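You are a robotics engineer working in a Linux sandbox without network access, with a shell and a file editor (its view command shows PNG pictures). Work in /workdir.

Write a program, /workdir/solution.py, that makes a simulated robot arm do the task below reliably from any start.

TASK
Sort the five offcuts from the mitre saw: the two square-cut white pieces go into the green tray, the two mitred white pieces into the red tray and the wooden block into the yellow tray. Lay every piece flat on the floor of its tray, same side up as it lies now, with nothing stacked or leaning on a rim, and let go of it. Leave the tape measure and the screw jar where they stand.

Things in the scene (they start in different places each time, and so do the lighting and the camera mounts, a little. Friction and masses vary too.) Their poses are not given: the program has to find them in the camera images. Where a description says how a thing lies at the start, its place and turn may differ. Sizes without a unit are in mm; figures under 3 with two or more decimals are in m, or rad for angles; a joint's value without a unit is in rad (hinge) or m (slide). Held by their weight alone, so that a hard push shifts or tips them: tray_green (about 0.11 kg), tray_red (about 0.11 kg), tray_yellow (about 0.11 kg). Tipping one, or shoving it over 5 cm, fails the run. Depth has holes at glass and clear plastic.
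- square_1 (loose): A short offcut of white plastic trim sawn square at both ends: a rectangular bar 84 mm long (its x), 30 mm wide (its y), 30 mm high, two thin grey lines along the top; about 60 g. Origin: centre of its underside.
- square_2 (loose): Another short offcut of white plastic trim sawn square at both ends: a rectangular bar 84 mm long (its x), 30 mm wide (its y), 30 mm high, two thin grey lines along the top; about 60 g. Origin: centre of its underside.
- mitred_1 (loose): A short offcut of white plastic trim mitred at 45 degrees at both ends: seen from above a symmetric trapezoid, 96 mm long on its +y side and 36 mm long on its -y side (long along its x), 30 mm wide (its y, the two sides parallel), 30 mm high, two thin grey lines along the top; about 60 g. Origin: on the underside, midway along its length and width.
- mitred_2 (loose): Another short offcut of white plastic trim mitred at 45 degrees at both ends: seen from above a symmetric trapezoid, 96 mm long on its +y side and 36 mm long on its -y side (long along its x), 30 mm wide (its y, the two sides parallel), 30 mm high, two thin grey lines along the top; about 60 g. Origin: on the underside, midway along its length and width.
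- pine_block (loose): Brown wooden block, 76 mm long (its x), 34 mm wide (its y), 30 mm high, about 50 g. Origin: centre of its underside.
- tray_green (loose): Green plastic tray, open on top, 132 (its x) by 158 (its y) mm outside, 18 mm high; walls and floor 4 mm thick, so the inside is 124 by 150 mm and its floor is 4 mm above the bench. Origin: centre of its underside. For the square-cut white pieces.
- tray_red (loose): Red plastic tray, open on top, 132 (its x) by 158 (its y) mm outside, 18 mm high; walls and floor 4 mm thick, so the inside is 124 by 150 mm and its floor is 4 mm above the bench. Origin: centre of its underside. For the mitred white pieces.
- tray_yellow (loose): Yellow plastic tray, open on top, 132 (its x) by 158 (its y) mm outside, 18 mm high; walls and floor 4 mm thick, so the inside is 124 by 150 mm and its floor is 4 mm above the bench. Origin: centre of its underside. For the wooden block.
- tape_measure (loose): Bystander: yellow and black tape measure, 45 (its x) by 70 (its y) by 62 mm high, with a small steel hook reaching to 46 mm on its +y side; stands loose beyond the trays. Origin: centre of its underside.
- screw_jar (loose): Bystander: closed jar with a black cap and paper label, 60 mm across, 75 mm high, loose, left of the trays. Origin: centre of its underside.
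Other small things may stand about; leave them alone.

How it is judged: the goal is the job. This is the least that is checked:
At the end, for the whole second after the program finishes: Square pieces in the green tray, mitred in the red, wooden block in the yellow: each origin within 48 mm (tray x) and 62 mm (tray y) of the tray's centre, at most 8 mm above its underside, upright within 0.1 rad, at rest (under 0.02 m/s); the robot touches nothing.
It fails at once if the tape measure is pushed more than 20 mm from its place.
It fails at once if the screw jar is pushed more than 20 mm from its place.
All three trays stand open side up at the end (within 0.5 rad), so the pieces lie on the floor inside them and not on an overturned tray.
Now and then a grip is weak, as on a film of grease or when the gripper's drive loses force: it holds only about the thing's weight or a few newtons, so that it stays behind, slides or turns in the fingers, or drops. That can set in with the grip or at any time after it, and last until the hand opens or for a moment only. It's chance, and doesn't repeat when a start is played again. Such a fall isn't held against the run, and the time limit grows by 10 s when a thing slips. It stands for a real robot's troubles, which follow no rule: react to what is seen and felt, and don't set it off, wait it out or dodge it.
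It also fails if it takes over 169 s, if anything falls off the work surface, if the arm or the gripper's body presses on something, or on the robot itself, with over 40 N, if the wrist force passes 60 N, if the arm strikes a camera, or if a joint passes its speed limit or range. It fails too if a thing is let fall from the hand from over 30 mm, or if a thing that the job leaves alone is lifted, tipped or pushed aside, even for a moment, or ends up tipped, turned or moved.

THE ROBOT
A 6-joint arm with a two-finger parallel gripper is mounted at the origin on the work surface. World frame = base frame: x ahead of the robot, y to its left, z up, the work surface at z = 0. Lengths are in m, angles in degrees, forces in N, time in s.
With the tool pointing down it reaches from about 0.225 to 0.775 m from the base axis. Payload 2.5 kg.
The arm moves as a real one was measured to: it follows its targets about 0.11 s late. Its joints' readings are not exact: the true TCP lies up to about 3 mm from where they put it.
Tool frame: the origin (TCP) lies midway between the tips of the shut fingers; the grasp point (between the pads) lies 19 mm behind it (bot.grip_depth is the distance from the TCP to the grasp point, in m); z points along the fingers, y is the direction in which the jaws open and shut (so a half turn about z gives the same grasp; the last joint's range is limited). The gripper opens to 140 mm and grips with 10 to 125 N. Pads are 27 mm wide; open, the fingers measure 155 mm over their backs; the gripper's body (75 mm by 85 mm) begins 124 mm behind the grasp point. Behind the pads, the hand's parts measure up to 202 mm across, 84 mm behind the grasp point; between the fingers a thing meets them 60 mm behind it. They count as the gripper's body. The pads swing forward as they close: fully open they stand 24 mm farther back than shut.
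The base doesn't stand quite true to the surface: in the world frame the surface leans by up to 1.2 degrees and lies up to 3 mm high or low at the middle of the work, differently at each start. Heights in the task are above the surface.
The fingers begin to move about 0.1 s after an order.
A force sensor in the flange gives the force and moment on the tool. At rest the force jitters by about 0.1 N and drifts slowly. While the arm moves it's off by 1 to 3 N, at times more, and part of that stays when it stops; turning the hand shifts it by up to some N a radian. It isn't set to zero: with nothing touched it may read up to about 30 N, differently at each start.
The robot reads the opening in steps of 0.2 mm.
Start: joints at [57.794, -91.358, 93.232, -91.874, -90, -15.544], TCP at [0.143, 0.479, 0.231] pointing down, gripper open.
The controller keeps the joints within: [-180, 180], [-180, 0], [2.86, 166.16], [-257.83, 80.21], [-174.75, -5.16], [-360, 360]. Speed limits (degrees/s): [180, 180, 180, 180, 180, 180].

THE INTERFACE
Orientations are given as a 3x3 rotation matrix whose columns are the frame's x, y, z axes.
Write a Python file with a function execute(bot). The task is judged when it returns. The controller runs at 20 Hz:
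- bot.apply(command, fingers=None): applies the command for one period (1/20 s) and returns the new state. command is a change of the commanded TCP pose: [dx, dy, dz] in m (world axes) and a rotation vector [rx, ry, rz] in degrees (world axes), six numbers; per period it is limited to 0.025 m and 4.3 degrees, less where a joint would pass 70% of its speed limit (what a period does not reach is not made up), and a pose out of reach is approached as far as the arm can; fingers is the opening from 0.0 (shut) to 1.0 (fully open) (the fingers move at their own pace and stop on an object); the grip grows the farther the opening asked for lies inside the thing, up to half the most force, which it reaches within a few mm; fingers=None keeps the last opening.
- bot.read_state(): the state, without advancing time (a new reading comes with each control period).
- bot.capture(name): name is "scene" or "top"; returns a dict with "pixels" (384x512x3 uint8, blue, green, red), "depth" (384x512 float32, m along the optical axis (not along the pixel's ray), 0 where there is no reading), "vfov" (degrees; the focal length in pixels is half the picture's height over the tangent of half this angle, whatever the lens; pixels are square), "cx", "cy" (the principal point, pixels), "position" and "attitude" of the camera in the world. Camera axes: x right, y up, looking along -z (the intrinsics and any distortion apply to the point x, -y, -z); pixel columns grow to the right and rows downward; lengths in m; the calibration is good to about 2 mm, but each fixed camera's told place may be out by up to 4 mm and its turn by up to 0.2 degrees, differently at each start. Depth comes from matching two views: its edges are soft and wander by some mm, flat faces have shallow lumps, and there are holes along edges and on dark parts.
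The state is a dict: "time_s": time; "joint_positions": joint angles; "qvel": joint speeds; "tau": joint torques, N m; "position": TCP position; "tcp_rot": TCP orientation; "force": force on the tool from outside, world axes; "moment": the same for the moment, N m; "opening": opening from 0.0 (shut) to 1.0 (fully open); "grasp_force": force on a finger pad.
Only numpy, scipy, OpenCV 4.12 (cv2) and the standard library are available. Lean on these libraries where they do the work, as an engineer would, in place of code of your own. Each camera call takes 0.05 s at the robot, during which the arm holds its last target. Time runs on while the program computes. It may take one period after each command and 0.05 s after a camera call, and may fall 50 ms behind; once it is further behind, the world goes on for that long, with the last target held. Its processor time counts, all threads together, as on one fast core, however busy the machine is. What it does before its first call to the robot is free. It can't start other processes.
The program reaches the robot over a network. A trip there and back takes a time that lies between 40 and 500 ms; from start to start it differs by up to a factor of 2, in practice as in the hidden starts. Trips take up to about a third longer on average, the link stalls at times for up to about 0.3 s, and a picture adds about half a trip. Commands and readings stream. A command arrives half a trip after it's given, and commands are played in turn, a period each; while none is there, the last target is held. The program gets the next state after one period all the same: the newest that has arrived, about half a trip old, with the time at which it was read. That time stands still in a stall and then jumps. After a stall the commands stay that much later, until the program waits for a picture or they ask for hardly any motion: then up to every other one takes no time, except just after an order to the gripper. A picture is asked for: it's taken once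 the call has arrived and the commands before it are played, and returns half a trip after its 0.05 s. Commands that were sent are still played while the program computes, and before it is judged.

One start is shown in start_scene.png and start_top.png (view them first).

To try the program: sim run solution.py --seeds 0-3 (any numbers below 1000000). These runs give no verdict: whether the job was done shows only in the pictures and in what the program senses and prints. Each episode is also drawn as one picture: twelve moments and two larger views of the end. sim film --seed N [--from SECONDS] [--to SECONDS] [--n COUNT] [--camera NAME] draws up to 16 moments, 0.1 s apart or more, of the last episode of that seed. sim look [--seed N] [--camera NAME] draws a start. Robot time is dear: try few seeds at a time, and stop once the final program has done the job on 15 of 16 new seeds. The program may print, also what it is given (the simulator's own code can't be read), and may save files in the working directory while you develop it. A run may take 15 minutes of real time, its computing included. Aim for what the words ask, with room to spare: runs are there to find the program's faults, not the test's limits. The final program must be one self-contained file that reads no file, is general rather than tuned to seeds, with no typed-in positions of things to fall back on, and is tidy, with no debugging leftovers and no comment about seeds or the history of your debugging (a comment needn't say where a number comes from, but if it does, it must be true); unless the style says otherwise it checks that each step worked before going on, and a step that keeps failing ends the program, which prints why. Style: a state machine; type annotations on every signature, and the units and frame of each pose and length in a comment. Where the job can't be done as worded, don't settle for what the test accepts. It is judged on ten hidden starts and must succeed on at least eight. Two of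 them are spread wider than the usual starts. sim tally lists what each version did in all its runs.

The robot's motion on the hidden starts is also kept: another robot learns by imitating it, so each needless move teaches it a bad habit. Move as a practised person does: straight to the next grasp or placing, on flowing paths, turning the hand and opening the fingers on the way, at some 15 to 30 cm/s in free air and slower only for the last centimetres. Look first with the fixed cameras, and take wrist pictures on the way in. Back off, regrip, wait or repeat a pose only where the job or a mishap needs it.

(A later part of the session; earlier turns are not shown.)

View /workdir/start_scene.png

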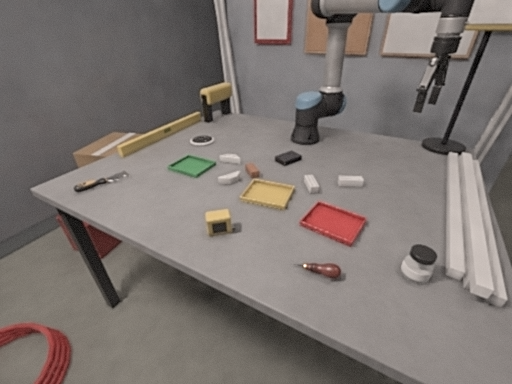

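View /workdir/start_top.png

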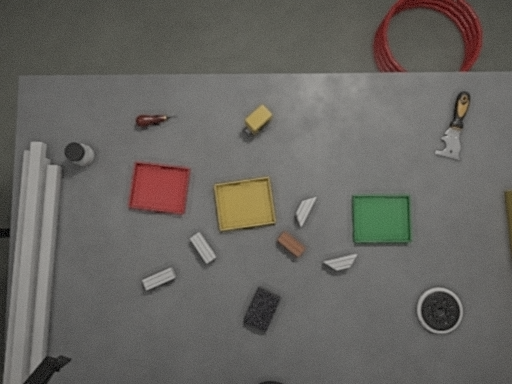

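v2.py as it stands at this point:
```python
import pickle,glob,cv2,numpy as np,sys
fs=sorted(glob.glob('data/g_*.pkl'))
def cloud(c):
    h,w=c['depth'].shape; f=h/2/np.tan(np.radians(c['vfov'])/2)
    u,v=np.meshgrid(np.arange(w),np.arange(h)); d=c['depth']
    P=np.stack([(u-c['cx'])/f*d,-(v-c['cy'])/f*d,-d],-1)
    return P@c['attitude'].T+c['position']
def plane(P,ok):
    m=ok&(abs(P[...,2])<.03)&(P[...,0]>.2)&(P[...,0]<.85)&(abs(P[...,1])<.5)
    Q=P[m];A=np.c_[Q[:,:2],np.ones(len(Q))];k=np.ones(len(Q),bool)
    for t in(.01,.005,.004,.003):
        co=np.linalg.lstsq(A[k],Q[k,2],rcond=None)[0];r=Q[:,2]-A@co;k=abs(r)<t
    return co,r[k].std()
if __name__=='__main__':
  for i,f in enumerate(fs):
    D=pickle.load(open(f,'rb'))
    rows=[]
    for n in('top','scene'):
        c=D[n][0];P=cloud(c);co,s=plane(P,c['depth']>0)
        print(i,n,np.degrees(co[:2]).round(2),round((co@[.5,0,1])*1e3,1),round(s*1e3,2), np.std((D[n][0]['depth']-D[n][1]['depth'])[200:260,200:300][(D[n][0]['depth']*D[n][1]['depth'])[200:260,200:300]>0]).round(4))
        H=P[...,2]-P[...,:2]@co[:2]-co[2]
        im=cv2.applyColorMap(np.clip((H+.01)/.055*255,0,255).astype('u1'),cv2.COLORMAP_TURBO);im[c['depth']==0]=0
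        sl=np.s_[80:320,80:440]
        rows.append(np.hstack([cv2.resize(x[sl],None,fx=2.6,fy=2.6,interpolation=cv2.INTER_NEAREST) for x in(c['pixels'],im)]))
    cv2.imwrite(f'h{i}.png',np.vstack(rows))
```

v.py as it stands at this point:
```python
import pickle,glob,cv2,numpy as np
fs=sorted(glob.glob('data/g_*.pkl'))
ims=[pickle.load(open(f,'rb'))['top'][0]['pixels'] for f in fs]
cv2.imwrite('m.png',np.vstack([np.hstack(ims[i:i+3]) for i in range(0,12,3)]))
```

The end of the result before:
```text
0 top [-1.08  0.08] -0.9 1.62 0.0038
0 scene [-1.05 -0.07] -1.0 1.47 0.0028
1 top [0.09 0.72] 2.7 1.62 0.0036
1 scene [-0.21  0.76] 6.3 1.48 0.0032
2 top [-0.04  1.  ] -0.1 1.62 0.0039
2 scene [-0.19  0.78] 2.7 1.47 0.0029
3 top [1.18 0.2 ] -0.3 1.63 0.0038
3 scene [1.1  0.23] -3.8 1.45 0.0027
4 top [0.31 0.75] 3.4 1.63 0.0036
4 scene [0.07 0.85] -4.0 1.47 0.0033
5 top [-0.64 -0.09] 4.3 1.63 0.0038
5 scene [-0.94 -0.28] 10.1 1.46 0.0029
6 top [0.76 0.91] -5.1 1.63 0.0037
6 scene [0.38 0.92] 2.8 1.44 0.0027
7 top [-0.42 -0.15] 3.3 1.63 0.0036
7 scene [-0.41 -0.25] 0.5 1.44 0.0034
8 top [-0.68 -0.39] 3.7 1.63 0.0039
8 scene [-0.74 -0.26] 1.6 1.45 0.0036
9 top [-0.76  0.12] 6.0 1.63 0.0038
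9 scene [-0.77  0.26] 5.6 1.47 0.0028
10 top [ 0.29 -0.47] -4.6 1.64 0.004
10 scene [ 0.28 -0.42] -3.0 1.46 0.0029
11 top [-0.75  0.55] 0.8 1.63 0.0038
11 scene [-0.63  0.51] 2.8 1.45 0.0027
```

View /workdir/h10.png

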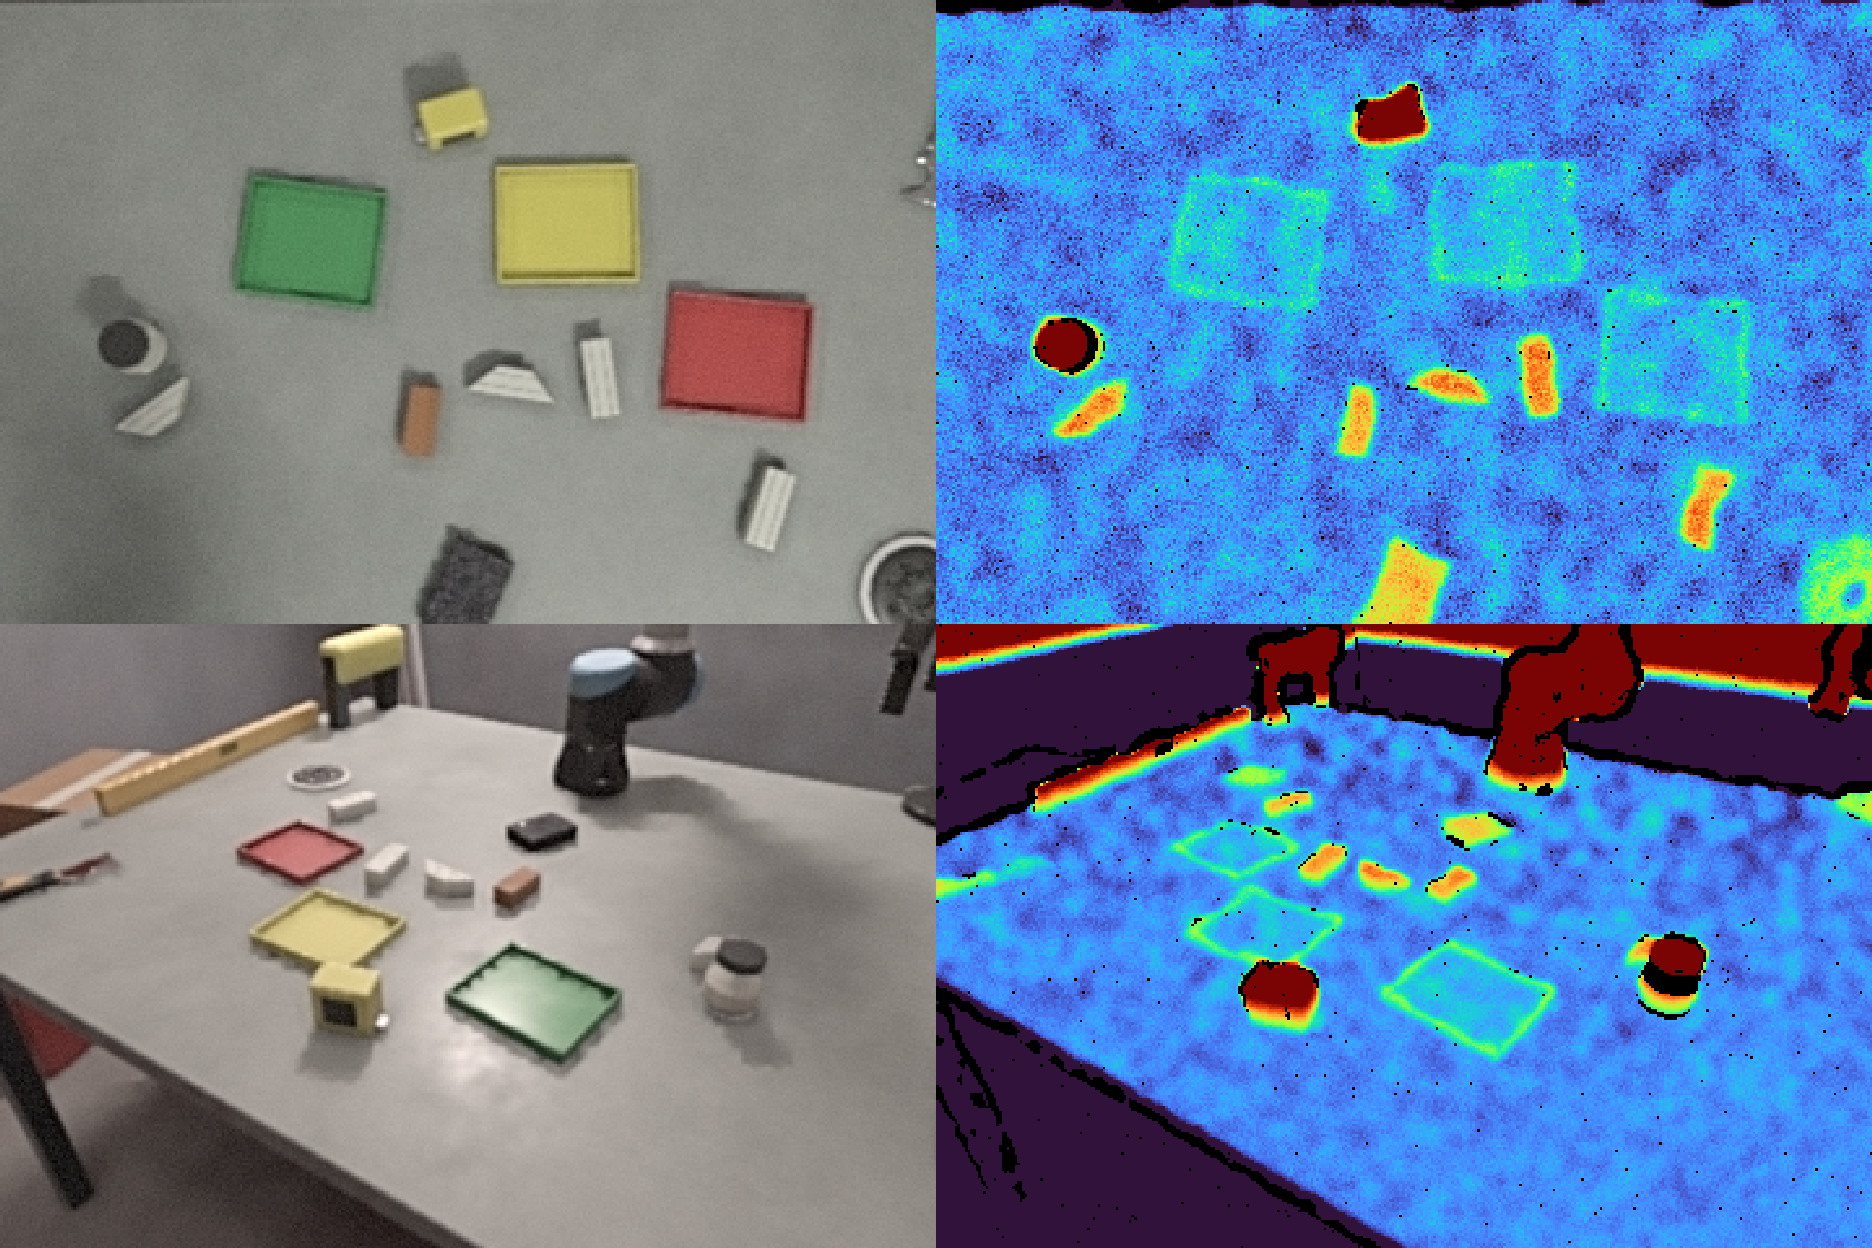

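```bash
cd /workdir; cat > v3.py <<'E'
from v2 import *
rows=[]
for i,f in enumerate(fs):
    D=pickle.load(open(f,'rb'));c=D['top'][0]
    P=cloud(c);co,s=plane(P,c['depth']>0);H=P[...,2]-P[...,:2]@co[:2]-co[2]
    H[c['depth']==0]=0
    H=cv2.medianBlur(H.astype('f4'),3)
    n,l,st,ce=cv2.connectedComponentsWithStats((H>.019).astype('u1'))
    im=(D['top'][0]['pixels'].astype('f4')+D['top'][1]['pixels'])/2
    r=[]
    for k in range(1,n):
        m=l==k;p=P[m].mean(0)
        if 150<st[k,4]<500 and np.median(H[m])<.04 and .2<p[0]<.65 and abs(p[1])<.45:
            print(i,st[k,4],p.round(3),np.median(H[m]).round(4),np.median(im[m],0))
            r.append(cv2.resize(cv2.getRectSubPix(im,(48,48),tuple(ce[k])),None,fx=4,fy=4,interpolation=cv2.INTER_CUBIC))
    r+= [np.zeros_like(r[0])]*5
    rows.append(np.hstack(r[:5]))
cv2.imwrite('m.png',np.hstack([np.vstack(rows[:6]),np.vstack(rows[6:])]).clip(0,255).astype('u1'))
E
python3 v3.py
```

View /workdir/m.png

```text
0 271 [ 0.518 -0.167  0.04 ] 0.029 [163.  171.5 170. ]
0 328 [0.464 0.15  0.035] 0.0289 [ 79.    97.5  129.75]
0 238 [0.448 0.293 0.031] 0.0265 [155.5 164.5 162.5]
0 267 [ 0.428 -0.112  0.026] 0.0261 [164.5 174.  172. ]
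0 291 [ 0.368 -0.347  0.043] 0.026 [153.  162.  159.5]
1 244 [0.547 0.09  0.045] 0.0274 [ 85.25 111.5  149.  ]
1 275 [ 0.481 -0.074  0.029] 0.0284 [182.  186.5 188. ]
1 202 [ 0.423 -0.183  0.033] 0.0278 [167.   170.75 171.25]
1 345 [ 0.359 -0.233  0.03 ] 0.0271 [150.  153.5 154. ]
1 199 [0.354 0.308 0.037] 0.0259 [197.  201.5 202.5]
2 310 [0.517 0.107 0.036] 0.0276 [182.  183.  184.5]
2 209 [ 0.507 -0.001  0.03 ] 0.0244 [181.5 182.5 184. ]
2 214 [ 0.497 -0.205  0.023] 0.0263 [173. 174. 175.]
2 313 [0.36  0.302 0.047] 0.0269 [188. 189. 190.]
2 301 [ 0.316 -0.275  0.034] 0.0265 [ 75.5  91.  115.5]
3 270 [0.493 0.328 0.031] 0.0262 [172.5 180.  179. ]
3 264 [0.488 0.112 0.04 ] 0.0276 [ 77.   96.  122.5]
3 223 [ 0.474 -0.246  0.026] 0.0278 [157.5 165.  164. ]
3 224 [0.453 0.218 0.026] 0.0277 [168. 175. 174.]
3 299 [ 0.418 -0.361  0.032] 0.0276 [154.  161.  160.5]
4 294 [ 0.555 -0.104  0.038] 0.028 [177.5 180.5 183. ]
4 199 [0.465 0.063 0.037] 0.0275 [184.  187.5 190. ]
4 254 [0.435 0.166 0.042] 0.0288 [ 89.25 116.5  153.  ]
4 295 [0.336 0.367 0.035] 0.0285 [181.5 184.5 187.5]
4 207 [ 0.334 -0.269  0.031] 0.0263 [172.  174.5 177. ]
5 357 [0.483 0.29  0.038] 0.0278 [ 75.5  95.  123.5]
5 280 [ 0.473 -0.309  0.032] 0.0278 [188.75 194.   195.  ]
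5 183 [0.459 0.152 0.033] 0.0295 [153.  156.5 158. ]
5 283 [0.419 0.072 0.044] 0.0269 [170. 174. 176.]
5 211 [ 0.421 -0.114  0.033] 0.0279 [195.  200.  201.5]
6 297 [ 0.495 -0.226  0.017] 0.0264 [ 69.   86.  113.5]
6 218 [ 0.456 -0.045  0.021] 0.028 [179.  181.5 181.5]
6 269 [0.417 0.109 0.028] 0.0284 [178.  180.  179.5]
6 260 [ 0.396 -0.228  0.016] 0.0271 [168.5 170.5 170.5]
6 333 [0.378 0.368 0.034] 0.0281 [171. 172. 172.]
7 292 [0.535 0.154 0.038] 0.0279 [ 84.5  105.   137.75]
7 187 [ 0.515 -0.209  0.03 ] 0.0267 [182.5 191.  194. ]
7 312 [ 0.431 -0.269  0.035] 0.0271 [181.   189.25 192.5 ]
7 274 [0.418 0.039 0.032] 0.0284 [179.25 188.   191.  ]
7 253 [0.372 0.252 0.034] 0.026 [167. 175. 178.]
8 247 [0.504 0.163 0.028] 0.0252 [178.5 185.  190. ]
8 211 [ 0.497 -0.138  0.041] 0.026 [169.5 175.5 180. ]
8 206 [0.49  0.284 0.034] 0.0267 [179.   185.25 190.5 ]
8 288 [0.481 0.037 0.047] 0.0271 [175.5 181.5 186.5]
8 284 [ 0.437 -0.294  0.038] 0.0288 [ 82.  104.  136.5]
9 293 [ 0.505 -0.226  0.04 ] 0.0275 [ 85.  109.5 139.5]
9 171 [0.503 0.112 0.031] 0.0253 [153.5 158.5 160. ]
9 230 [0.445 0.26  0.045] 0.028 [174.   178.25 180.  ]
9 302 [ 0.414 -0.326  0.034] 0.0288 [176.25 180.5  182.5 ]
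9 303 [0.409 0.142 0.039] 0.0278 [167.  171.5 173. ]
10 322 [ 0.501 -0.126  0.039] 0.0292 [180.5 190.5 191.5]
10 197 [ 0.492 -0.032  0.023] 0.028 [183.5 194.  194.5]
10 235 [0.467 0.358 0.03 ] 0.028 [146.  154.5 156. ]
10 210 [0.452 0.07  0.02 ] 0.0261 [ 82.5 112.  150. ]
10 309 [ 0.36  -0.303  0.028] 0.0277 [183.  193.5 194. ]
11 256 [0.54  0.077 0.028] 0.0271 [151.5 154.5 155.5]
11 308 [0.449 0.323 0.031] 0.0261 [158.5 161.  161.5]
11 201 [ 0.45  -0.178  0.026] 0.0261 [158.5 160.5 161. ]
11 206 [ 0.414 -0.303  0.031] 0.0263 [154.5 156.5 157. ]
11 286 [0.392 0.21  0.036] 0.0287 [ 76.25  90.   113.5 ]
```

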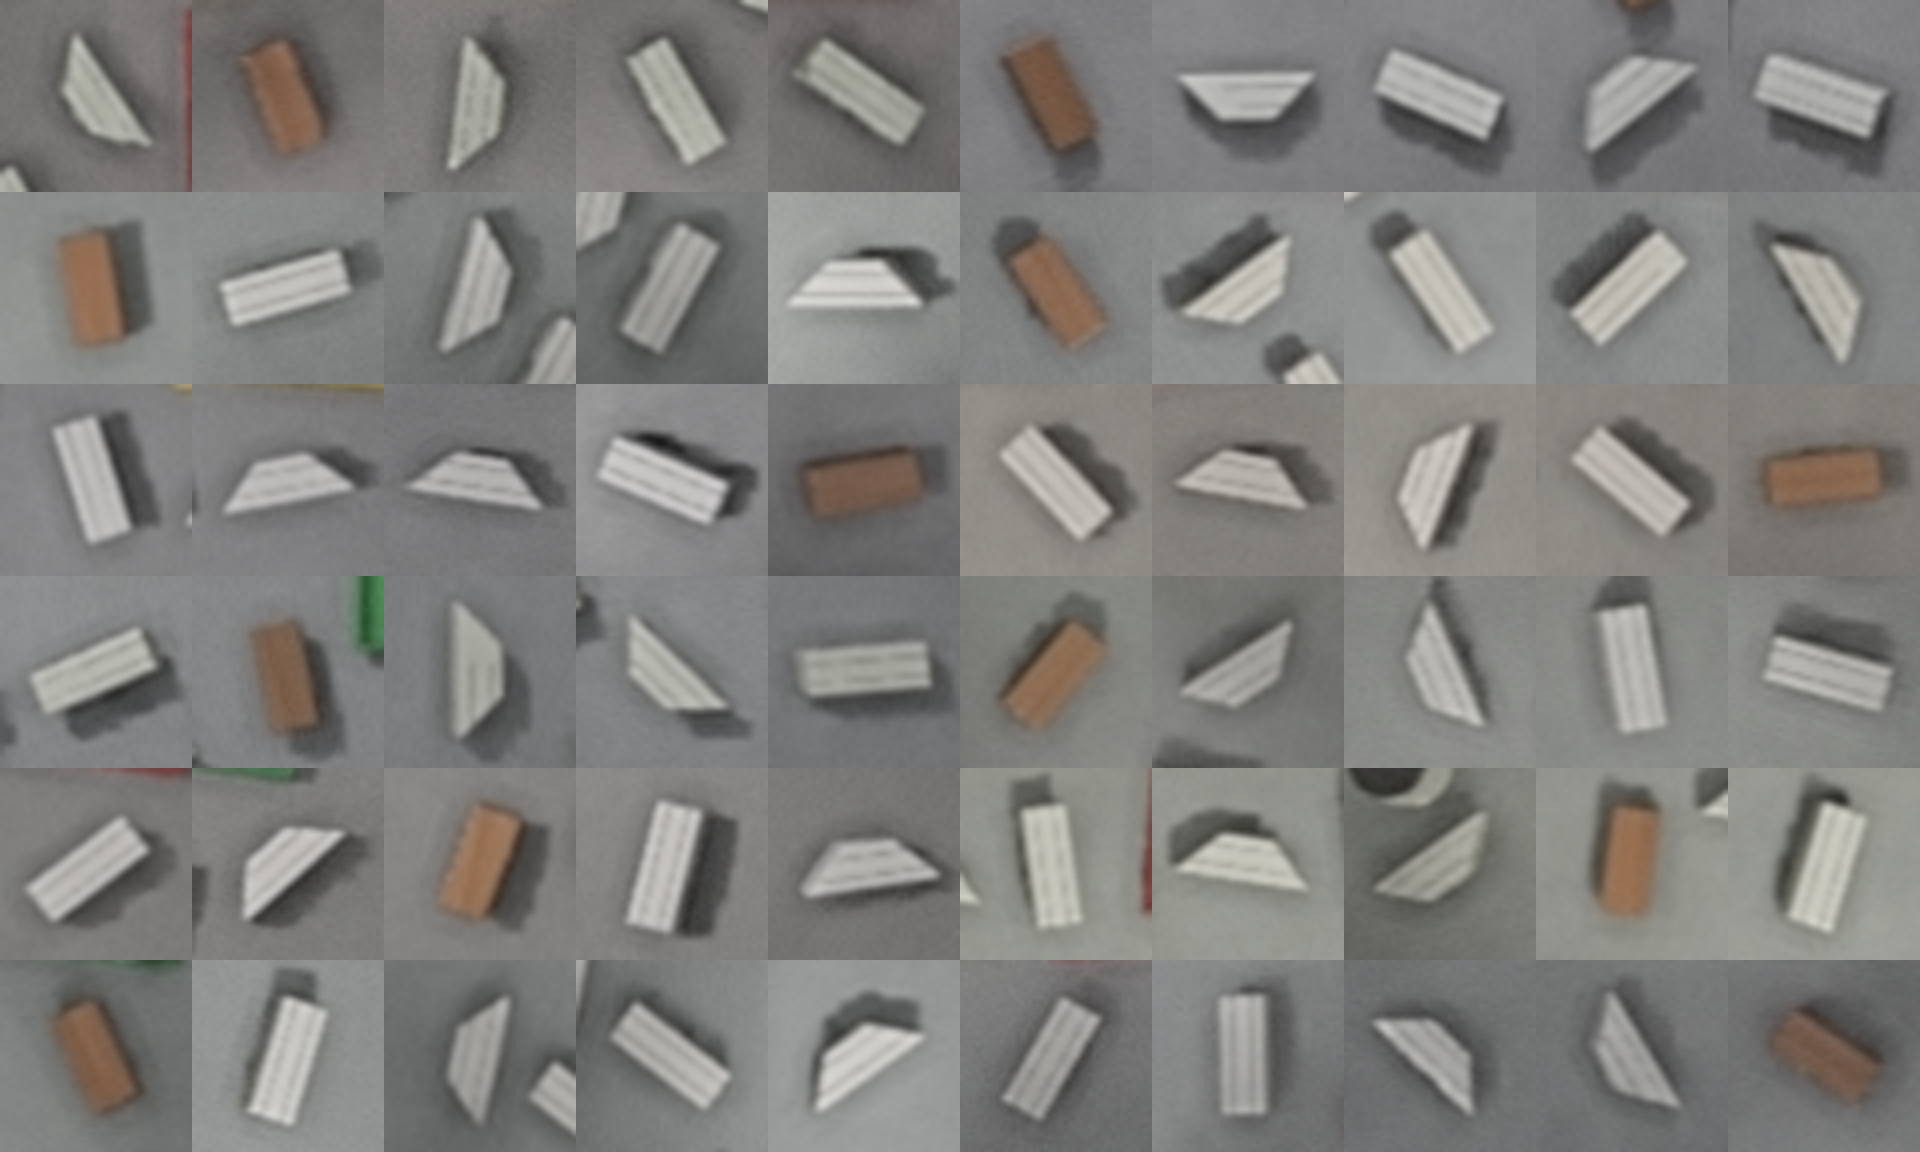

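```bash
cd /workdir; cat > solution.py <<'E'
"""Sort five offcuts into three trays.

Units: metres, radians, newtons and seconds, unless a comment says otherwise.
Frames:
  world  the robot's base frame.
  bench  the world frame leaned and lifted so that the work surface is z = 0.
         Every pose and length below is in this frame unless marked "world".
A hand pose is (x, y, z, yaw): the TCP, with the fingers along -z and the jaws
closing at right angles to the direction yaw.
"""
from __future__ import annotations

import enum
from dataclasses import dataclass, field
from typing import Any, Callable

import cv2
import numpy as np
from scipy import ndimage
from scipy.spatial.transform import Rotation

Array = np.ndarray
Reading = dict[str, Any]


# ---------------------------------------------------------------- the things

def rectangle(length: float, width: float) -> Array:
    """Anticlockwise corners (m) of a centred rectangle, length along x."""
    return np.array([[1, 1], [-1, 1], [-1, -1], [1, -1]]) * [length / 2, width / 2]


@dataclass(frozen=True, eq=False)
class Kind:
    name: str
    outline: Array  # top face, anticlockwise, m in the piece's own frame
    width: float    # m, across the gripped sides
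    white: bool
    tray: str
    count: int


KINDS = (
    Kind("square piece", rectangle(0.084, 0.030), 0.030, True, "green", 2),
    Kind("mitred piece", np.array([[0.048, 0.015], [-0.048, 0.015], [-0.018, -0.015], [0.018, -0.015]]),
         0.030, True, "red", 2),
    Kind("wooden block", rectangle(0.076, 0.034), 0.034, False, "yellow", 1),
)
PIECE_HEIGHT = 0.030                    # m
TRAY_OUTSIDE = (0.132, 0.158)           # m, tray x and y
TRAY_INSIDE = (0.124, 0.150)            # m, tray x and y
TRAY_RIM, TRAY_FLOOR = 0.018, 0.004     # m above the bench
TRAY_HUES = {"red": 0.0, "yellow": 50.0, "green": 132.0}  # degrees on the colour wheel
SLOT_OFFSET = 0.029                     # m along tray y, for two pieces side by side

# ------------------------------------------------------------------ the robot

PERIOD = 0.05                           # s
STROKE = 0.140                          # m, jaws fully open
PAD_WIDTH, PAD_THICKNESS = 0.027, 0.0075  # m
FINGER_LENGTH = 0.040                   # m behind the tips, where the linkage starts to bulge
LINKAGE_BULGE = 0.035                   # m, at most, beyond a finger's back
GRIP_DEPTH = 0.020                      # m, from a piece's top down to the finger tips
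SQUEEZE = 0.004                         # m, jaw order inside the piece's width
RELEASE_GAP = 0.014                     # m, jaw opening beyond the piece's width on letting go
REACH = (0.24, 0.76)                    # m from the base axis
YAW_LIMIT = np.radians(240)             # keeps the last joint well inside its range

SPEED, NEAR_SPEED, TOUCH_SPEED = 0.29, 0.10, 0.025  # m/s
ACCELERATION = 0.9                      # m/s^2
TURN_RATE = np.radians(75)              # rad/s
TOUCH_FORCE = 4.0                       # N


def turn(angle: float) -> Array:
    """Plane rotation matrix for an angle in rad."""
    c, s = np.cos(angle), np.sin(angle)
    return np.array([[c, -s], [s, c]])


def placed(points: Array, pose: Array) -> Array:
    """Own-frame points (m) of a thing at pose (x, y, yaw), in the bench frame."""
    return points @ turn(pose[2]).T + pose[:2]


def local(points: Array, pose: Array) -> Array:
    """Bench points (m) in the own frame of a thing at pose (x, y, yaw)."""
    return (points[..., :2] - pose[:2]) @ turn(pose[2])


def trace(outline: Array, step: float) -> tuple[Array, Array]:
    """Points about a step (m) apart along an anticlockwise outline, and their outward normals."""
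    points, normals = [], []
    for a, b in zip(outline, np.roll(outline, -1, axis=0)):
        length = np.linalg.norm(b - a)
        n = max(1, round(length / step))
        points.append(a + np.outer((np.arange(n) + 0.5) / n, b - a))
        normals.append(np.tile([b[1] - a[1], a[0] - b[0]], (n, 1)) / length)
    return np.vstack(points), np.vstack(normals)


def at_height(points: Array, z: float) -> Array:
    """Plane points (m) with a height z (m) added."""
    return np.concatenate([points, np.full(points.shape[:-1] + (1,), z)], axis=-1)


@dataclass(eq=False)
class Piece:
    kind: Kind
    pose: Array    # (x, y, yaw) of the top face's centre, bench frame
    top: float     # m, height of the top face's centre
    slope: Array = field(default_factory=lambda: np.zeros(2))  # rise per run along own x and y
    match: float = 1.0  # 0..1, how well the outline fits the picture

    def edge(self) -> Array:
        """Points (m, bench frame) around the top face."""
        points = np.vstack([trace(self.kind.outline, 0.004)[0], self.kind.outline])
        return np.c_[placed(points, self.pose), self.top + points @ self.slope]


def rim(tray: Array) -> Array:
    """Points (m, bench frame) on both edges of the rim of a tray at pose (x, y, yaw)."""
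    points = np.vstack([trace(rectangle(*size), 0.004)[0] for size in (TRAY_OUTSIDE, TRAY_INSIDE)])
    return at_height(placed(points, tray), TRAY_RIM)


# ----------------------------------------------------------------- perception

def depth_points(shot: Reading, depth: Array) -> Array:
    """A point (m, world frame) for each pixel of a depth picture."""
    rows, cols = np.indices(depth.shape, dtype=np.float32)
    focal = depth.shape[0] / 2 / np.tan(np.radians(shot["vfov"]) / 2)
    rays = np.dstack([(cols - shot["cx"]) / focal, (shot["cy"] - rows) / focal, -np.ones_like(rows)])
    return (rays * depth[..., None]) @ np.asarray(shot["attitude"]).T + shot["position"]


def fit_plane(points: Array, bands: tuple[float, ...]) -> Array:
    """(a, b, c) of z = a x + b y + c, refitted to the points within each band (m) in turn."""
    basis = np.c_[points[:, :2], np.ones(len(points))]
    plane = np.linalg.lstsq(basis, points[:, 2], rcond=None)[0]
    for band in bands:
        near = np.abs(points[:, 2] - basis @ plane) < band
        plane = np.linalg.lstsq(basis[near], points[near, 2], rcond=None)[0]
    return plane


@dataclass
class Bench:
    axes: Array         # the bench frame's axes as columns, world frame
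    origin: Array       # m, world frame
    seen_origin: Array  # m, world frame: the origin as the top camera reports it

    @staticmethod
    def measure(shot: Reading) -> Bench:
        points = depth_points(shot, shot["depth"])[::3, ::3].reshape(-1, 3)
        in_front = (np.abs(points - [0.5, 0.0, 0.0]) < [0.33, 0.5, 0.03]).all(axis=1)
        a, b, c = fit_plane(points[in_front], (0.010, 0.005, 0.004))
        lean = Rotation.align_vectors([[-a, -b, 1.0]], [[0.0, 0.0, 1.0]])[0].as_matrix()
        # The camera's height is less sure than the bench's, so only part of the offset is believed.
        middle = c + 0.5 * a
        believed = np.clip(0.35 * middle, -0.003, 0.003)
        return Bench(lean, np.array([0.0, 0.0, c - middle + believed]), np.array([0.0, 0.0, c]))


class View:
    """A picture from the top camera, in the bench frame."""

    def __init__(self, shot: Reading, bench: Bench) -> None:
        self.colour = shot["pixels"].astype(np.float32)
        self.hsv = cv2.cvtColor(cv2.GaussianBlur(self.colour, (0, 0), 0.8) / 255, cv2.COLOR_BGR2HSV)
        # A hole takes the nearest depth around it, so that things are not seen too small.
        depth = np.where(shot["depth"] > 0, shot["depth"], 9.0).astype(np.float32)
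        depth = cv2.medianBlur(depth, 3)
        depth = np.where(depth < 9.0, depth, cv2.erode(depth, np.ones((5, 5), np.uint8)))
        self.points = (depth_points(shot, depth) - bench.seen_origin) @ bench.axes
        self.height = self.points[..., 2]
        self.eye = (shot["position"] - bench.seen_origin) @ bench.axes
        self.axes = bench.axes.T @ shot["attitude"]
        self.focal = depth.shape[0] / 2 / np.tan(np.radians(shot["vfov"]) / 2)
        self.centre = np.array([shot["cx"], shot["cy"]])
        robot = cv2.dilate((self.height > 0.13).astype(np.uint8), np.ones((9, 9), np.uint8)) > 0
        self.usable = ~robot & (self.height > -0.02)
        self.usable &= np.hypot(self.points[..., 0], self.points[..., 1]) < REACH[1] + 0.15

    def sample(self, image: Array, points: Array) -> Array:
        """An image's values where a 2-D array of bench points (m) appears."""
        seen = (points - self.eye) @ self.axes
        pixels = self.centre + self.focal * seen[..., :2] / seen[..., 2:] * [-1, 1]
        return cv2.remap(image, pixels.astype(np.float32), None, cv2.INTER_LINEAR,
                         borderMode=cv2.BORDER_REPLICATE)

    def sample_at(self, image: Array, points: Array, poses: Array) -> Array:
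        """An image's values at own-frame points (x, y, height), one row for each pose (x, y, yaw)."""
        c, s = np.cos(poses[:, 2:]), np.sin(poses[:, 2:])
        x, y, z = points.T
        return self.sample(image, np.dstack([poses[:, :1] + c * x - s * y, poses[:, 1:2] + s * x + c * y,
                                             np.broadcast_to(z, (len(poses), len(z)))]))

    def contrast(self, image: Array, edge: Array, normals: Array, poses: Array, gap: float) -> Array:
        """How much higher the image is a gap (m) inside an edge than outside, per pose and edge point."""
        step = at_height(normals * gap, 0.0)
        return self.sample_at(image, edge - step, poses) - self.sample_at(image, edge + step, poses)


def blobs(mask: Array, least: int, most: int) -> list[Array]:
    """Masks of the connected regions whose pixel count lies in a range, largest first."""
    _, labels, stats, _ = cv2.connectedComponentsWithStats(mask.astype(np.uint8), connectivity=4)
    areas = stats[:, cv2.CC_STAT_AREA]
    return [labels == i for i in np.argsort(-areas) if i and least <= areas[i] <= most]


def climb(score: Callable[[Array], Array], pose: Array, shift: float, twist: float) -> Array:
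    """The best pose (x, y, yaw) near a guess, on shrinking grids that start at shift (m) and twist (rad)."""
    grid = np.mgrid[-2:3, -2:3, -2:3].reshape(3, -1).T * [shift, shift, twist]
    for scale in (1.0, 0.5, 0.2):
        poses = pose + grid * scale
        pose = poses[np.argmax(score(poses))]
    return pose


def find_tray(view: View, hue: float) -> Array | None:
    """Pose (x, y, yaw) of the tray of a hue (degrees), or None if it is not in full view."""
    off_hue = np.abs((view.hsv[..., 0] - hue + 180) % 360 - 180)
    tint = (view.hsv[..., 1] * np.clip((30 - off_hue) / 12, 0, 1)).astype(np.float32)
    edge, normals = trace(rectangle(*TRAY_OUTSIDE), 0.006)
    for blob in blobs((tint > 0.25) & view.usable & (view.height < 0.022), 700, 5000):
        (x, y), sides, angle = cv2.minAreaRect(view.points[blob][:, :2].astype(np.float32))
        if np.abs(np.sort(sides) - TRAY_OUTSIDE).max() > 0.05:
            continue
        fits = []
        for yaw in np.radians([angle, angle + 90]):
            guess = np.array([x, y, yaw])
            # A wall that faces the camera ends at its foot in the picture, any other at its rim.
            facing = ((local(view.eye, guess) - edge) * normals).sum(axis=1) > 0
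            outline = np.c_[edge, np.where(facing, 0.0, TRAY_RIM)]
            pose = climb(lambda p: view.contrast(tint, outline, normals, p, 0.008).mean(axis=1), guess, 0.006, 0.05)
            pose = climb(lambda p: view.contrast(tint, outline, normals, p, 0.004).mean(axis=1), pose, 0.001, 0.01)
            fits.append(((view.contrast(tint, outline, normals, pose[None], 0.005) > 0.1).mean(), pose))
        share, pose = max(fits, key=lambda fit: fit[0])
        if share > 0.7:
            return pose
    return None


def fit_piece(view: View, kind: Kind, likeness: Array, points: Array) -> Piece:
    """The best fit of a kind's top face to an image that is high on it, among raised points (m)."""
    top = float(np.percentile(points[:, 2], 65))
    edge, normals = trace(kind.outline, 0.006)
    edge = at_height(edge, top)
    inside = edge * [0.6, 0.6, 1.0]
    raised = (view.height > top - 0.015).astype(np.float32)

    def support(poses: Array, gap: float) -> Array:
        contrast = view.contrast(likeness, edge, normals, poses, gap)
        return np.tanh(contrast / 0.2).mean(axis=1) * view.sample_at(raised, inside[::3], poses).mean(axis=1)

    spots = np.unique(np.round(points[:, :2] / 0.007), axis=0) * 0.007
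    symmetric = np.allclose(kind.outline[:2], -kind.outline[2:])
    yaws = np.radians(np.arange(0, 180 if symmetric else 360, 12))
    poses = np.c_[np.repeat(spots, len(yaws), axis=0), np.tile(yaws, len(spots))]
    pose = poses[np.argmax(support(poses, 0.005))]
    pose = climb(lambda p: support(p, 0.003), pose, 0.002, 0.06)
    pose = climb(lambda p: view.contrast(likeness, edge, normals, p, 0.002).clip(-0.4, 0.4).mean(axis=1),
                 pose, 0.0006, 0.015)
    match = float(support(pose[None], 0.003)[0])

    own = local(points, pose)
    core = (np.abs(own) < [0.032, 0.010]).all(axis=1)
    if core.sum() < 30:
        return Piece(kind, pose, top, match=0.0)
    plane = fit_plane(np.c_[own[core], points[core, 2]], (0.006,))
    return Piece(kind, pose, float(plane[2]), plane[:2], match)


def find_pieces(view: View) -> list[Piece]:
    """The offcuts in a view: for each kind, up to its number of best matches."""
    hue, saturation, value = cv2.split(view.hsv)
    raised = view.usable & (view.height > 0.019) & (view.height < 0.070)
    bench_value = np.median(value[view.usable & (np.abs(view.height) < 0.005)])
    logs = np.log(view.colour + 8)
    found = []
    for white in (True, False):
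        if white:
            mask = raised & (saturation < 0.22) & (value > 0.85 * bench_value)
        else:
            mask = raised & (saturation > 0.25) & (np.abs(hue - 22) < 13)
        for blob in blobs(mask, 80, 1100):
            if white:
                likeness = logs.min(axis=2)
            else:
                likeness = -np.linalg.norm(logs - np.median(logs[blob], axis=0), axis=2)
            points = view.points[blob]
            while len(points) >= 80:  # pieces that touch share a blob
                piece = max((fit_piece(view, kind, likeness, points) for kind in KINDS if kind.white == white),
                            key=lambda fit: fit.match)
                if piece.match < 0.45:
                    break
                found.append(piece)
                points = points[(np.abs(local(points, piece.pose)) > [0.048, 0.020]).any(axis=1)]
    found.sort(key=lambda piece: -piece.match)
    return [piece for kind in KINDS for piece in [p for p in found if p.kind is kind][:kind.count]]


def find_clutter(view: View, pieces: list[Piece], trays: list[Array]) -> Array:
    """Points (m, bench frame) on everything that is neither offcut, tray nor robot."""
    standing = cv2.morphologyEx((view.usable & (view.height > 0.009)).astype(np.uint8), cv2.MORPH_OPEN,
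                                np.ones((3, 3), np.uint8))
    points = view.points[standing > 0]
    for piece in pieces:
        own = np.abs(local(points, piece.pose))
        points = points[(own > [0.058, 0.030]).any(axis=1) | (points[:, 2] > piece.top + 0.012)]
    for tray in trays:
        own = np.abs(local(points, tray))
        points = points[(own > np.array(TRAY_OUTSIDE) / 2 + 0.012).any(axis=1) | (points[:, 2] > TRAY_RIM + 0.008)]
    return points
E
cat > tp.py <<'E'
import pickle,glob,cv2,numpy as np,sys,time
import solution as S
cv2.setNumThreads(1)
def px(v,P):
    seen=(P-v.eye)@v.axes
    return v.centre+v.focal*seen[...,:2]/seen[...,2:]*[-1,1]
def draw(v,ps,ts,cl=None,z=3,sl=np.s_[110:320,70:440]):
    im=cv2.resize(v.colour.astype('u1'),None,fx=z,fy=z,interpolation=cv2.INTER_CUBIC)
    def poly(P,c): cv2.polylines(im,[np.round(((px(v,P)+.5)*z-.5)*16).astype('i4')],True,c,1,cv2.LINE_AA,4)
    for p in ps: poly(S.at_height(S.placed(p.kind.outline,p.pose),p.top),{'green':(0,255,0),'red':(0,0,255),'yellow':(0,255,255)}[p.kind.tray])
    for t in ts:
        if t is not None: poly(S.at_height(S.placed(S.rectangle(*S.TRAY_OUTSIDE),t),.018),(255,255,255))
    if cl is not None:
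        for q in ((px(v,cl)+.5)*z).astype(int): cv2.circle(im,tuple(map(int,q)),0,(255,0,255))
    return im[sl[0].start*z:sl[0].stop*z,sl[1].start*z:sl[1].stop*z]
if __name__=='__main__':
  ims=[]
  for i,f in enumerate(sorted(glob.glob('data/g_*.pkl'))):
    D=pickle.load(open(f,'rb'));R=[]
    for c in D['top'][:2]:
        t=time.process_time()
        b=S.Bench.measure(c);v=S.View(c,b);t1=time.process_time();ts=[S.find_tray(v,h) for h in S.TRAY_HUES.values()];t2=time.process_time();ps=S.find_pieces(v);t3=time.process_time()
        cl=S.find_clutter(v,ps,ts);R.append((ts,sorted(ps,key=lambda p:p.pose[1])))
    print(i,np.round([t1-t,t2-t1,t3-t2,time.process_time()-t3],2),len(cl),'tray diff',np.abs(np.array(R[0][0])-R[1][0])[:,:2].max().round(4),np.array(ts)[:,:2].round(2).tolist())
    for p,q in zip(R[0][1],R[1][1]): print('   ',p.kind.name,round(p.match,2),round(p.top,4),p.slope.round(2),((p.pose-q.pose)*[1e3,1e3,57]).round(1))
    ims.append(draw(v,ps,ts,cl))
  cv2.imwrite('m.png',np.vstack([np.hstack(ims[i:i+2]) for i in (0,8,10)]))
E
OMP_NUM_THREADS=1 python3 tp.py
```

View /workdir/m.png

```text
0 [0.04 0.07 0.19 0.01] 11883 tray diff 0.0004 [[0.51, -0.32], [0.61, 0.27], [0.7, -0.1]]
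    square piece 0.97 0.0274 [-0.12  0.26] [0.2 0.2 0.1]
    mitred piece 0.97 0.0315 [0.07 0.01] [-0.4  0.2  0.5]
    square piece 0.91 0.0264 [-0.03  0.1 ] [0.2 0.2 0. ]
    wooden block 0.69 0.0302 [-0.03 -0.19] [ 0.3 -0.1  0.2]
    mitred piece 0.95 0.0269 [ 0.07 -0.01] [-1.   0.6 -0.9]
1 [0.05 0.11 0.19 0.01] 12330 tray diff 0.0003 [[0.72, 0.05], [0.63, 0.26], [0.69, -0.15]]
    square piece 0.97 0.0289 [-0.03 -0.04] [-0.1 -0.  -0. ]
    mitred piece 0.92 0.0281 [-0.   -0.15] [ 0.1 -0.1 -0.2]
    square piece 0.98 0.0292 [-0.03  0.13] [0. 0. 0.]
    wooden block 0.81 0.0276 [-0.01 -0.29] [ 0.7  0.3 -0.6]
    mitred piece 0.91 0.0256 [-0.02  0.2 ] [-0.1  0.  -0.2]
2 [0.03 0.08 0.22 0.01] 13682 tray diff 0.0007 [[0.61, 0.26], [0.64, -0.04], [0.64, -0.29]]
    wooden block 0.74 0.0279 [-0.09 -0.26] [-0.2 -0.9  0.1]
    mitred piece 0.97 0.0286 [ 0.09 -0.11] [ 0.  0. -0.]
    mitred piece 0.96 0.0247 [ 0.01 -0.02] [-0.1  0.2  0.4]
    square piece 0.98 0.0284 [-0.02 -0.28] [-0.2  0.  -0.3]
    square piece 0.97 0.0275 [-0.02 -0.18] [-0.2 -0.   0. ]
3 [0.04 0.1  0.24 0.01] 11900 tray diff 0.0007 [[0.66, -0.28], [0.65, 0.27], [0.57, -0.02]]
    square piece 0.93 0.0285 [-0.03  0.18] [-0.2 -0.3  0.3]
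    mitred piece 0.83 0.029 [-0.08 -0.19] [1.  0.3 1.7]
    wooden block 0.86 0.0285 [ 0.06 -0.28] [-0.2 -0.  -0.1]
    mitred piece 0.93 0.027 [0.02 0.35] [-0.9 -1.   0.7]
    square piece 0.96 0.0275 [0.06 0.16] [0.  0.3 0.3]
4 [0.05 0.1  0.24 0.01] 13788 tray diff 0.0008 [[0.7, -0.1], [0.57, -0.31], [0.6, 0.13]]
    mitred piece 0.9 0.0267 [ 0.03 -0.05] [-0.1  1.1  0.3]
    square piece 0.98 0.0293 [-0.01  0.1 ] [ 0.3 -0.3  0.1]
    mitred piece 0.97 0.0275 [-0.01  0.28] [-0.5  0.3  0.6]
    wooden block 0.67 0.0296 [0.05 0.11] [ 0.2 -0.1 -2.2]
    square piece 0.89 0.0289 [0.04 0.23] [ 0.1 -0.2  0. ]
5 [0.05 0.11 0.27 0.01] 12491 tray diff 0.0009 [[0.63, 0.11], [0.61, -0.09], [0.62, 0.31]]
    square piece 0.96 0.0286 [-0.05 -0.14] [0.2 0.1 0. ]
    mitred piece 0.94 0.0287 [-0.09 -0.05] [0.1 0.6 0.2]
    square piece 0.98 0.0278 [0.01 0.04] [-0.5 -0.1 -0.6]
    mitred piece 0.95 0.0298 [-0.   0.3] [-0.5  0.1  0.6]
    wooden block 0.8 0.0291 [-0.01 -0.08] [-0.2  0.1  0.2]
6 [0.04 0.09 0.23 0.01] 11449 tray diff 0.0003 [[0.64, 0.04], [0.56, 0.26], [0.65, -0.3]]
    mitred piece 0.92 0.0281 [-0.05  0.18] [ 0.   0.3 -0.3]
    wooden block 0.88 0.0272 [ 0.01 -0.02] [ 0.2  0.9 -0.7]
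    mitred piece 0.97 0.0295 [-0.02 -0.14] [ 0.1 -0.2  0.3]
    square piece 0.98 0.0294 [-0.02  0.25] [-0.1 -0.3 -0.1]
    square piece 0.96 0.0294 [-0.03 -0.03] [-0.2 -0.2  0. ]
7 [0.05 0.09 0.25 0.01] 13801 tray diff 0.0004 [[0.67, -0.25], [0.57, -0.04], [0.62, 0.33]]
    square piece 0.95 0.028 [ 0.03 -0.07] [-0.1 -0.6 -0.3]
    mitred piece 0.94 0.0278 [ 0.08 -0.14] [0.1 0.3 0.1]
    square piece 0.97 0.0294 [-0.02 -0.  ] [ 0.2 -0.1 -0. ]
    wooden block 0.73 0.0297 [0.05 0.12] [ 0.1  0.7 -0.9]
    mitred piece 0.95 0.0266 [ 0.05 -0.19] [-0.3 -0.3  0. ]
8 [0.04 0.1  0.22 0.01] 12922 tray diff 0.0002 [[0.64, -0.08], [0.66, 0.22], [0.65, -0.27]]
    wooden block 0.64 0.0299 [-0.05 -0.08] [0.6 0.7 0.7]
    mitred piece 0.97 0.0265 [-0.01  0.03] [-0.1  0.  -0.7]
    square piece 0.98 0.0279 [-0.04 -0.12] [-0.1  0.1  0.4]
    square piece 0.97 0.0258 [ 0.11 -0.12] [0.  0.1 0. ]
    mitred piece 0.94 0.026 [-0.08  0.43] [0.2 0.  0.1]
9 [0.04 0.1  0.23 0.01] 13069 tray diff 0.001 [[0.67, 0.21], [0.67, -0.05], [0.67, -0.26]]
    square piece 0.92 0.0302 [-0.01  0.04] [0.2 0.8 0. ]
    wooden block 0.73 0.0287 [-0.02 -0.1 ] [ 1.7 -0.2  2.2]
    mitred piece 0.95 0.026 [-0.06 -0.15] [ 0.3 -0.3  0.4]
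    square piece 0.95 0.029 [0.03 0.01] [-0.1 -0.2 -0.3]
    mitred piece 0.93 0.0296 [ 0.04 -0.06] [ 0.3 -0.3 -0.2]
10 [0.04 0.08 0.25 0.01] 11586 tray diff 0.0004 [[0.53, -0.28], [0.68, -0.09], [0.66, 0.2]]
    square piece 0.9 0.0288 [ 0.06 -0.17] [ 0.5 -0.1  0.3]
    square piece 0.94 0.03 [ 0.02 -0.17] [-0.1  0.5 -0.3]
    mitred piece 0.93 0.0289 [-0.01  0.17] [ 0.  -0.1 -0.3]
    wooden block 0.86 0.0262 [-0.01  0.12] [ 0.7 -0.3  1.4]
    mitred piece 0.91 0.029 [-0.04  0.23] [-0.6  1.5 -0.3]
11 [0.03 0.08 0.19 0.01] 14690 tray diff 0.0004 [[0.69, 0.01], [0.69, 0.21], [0.66, -0.25]]
    mitred piece 0.92 0.0273 [-0.02  0.02] [-0.5 -0.6  0.3]
    mitred piece 0.93 0.0273 [-0.11 -0.07] [0.1 0.2 0.1]
    square piece 0.98 0.028 [0.04 0.3 ] [-0.2  0.4 -0.3]
    wooden block 0.62 0.0298 [-0.02 -0.02] [1.6 1.  1.5]
    square piece 0.93 0.0273 [-0.03 -0.17] [-0.1  0.4  0.2]
```

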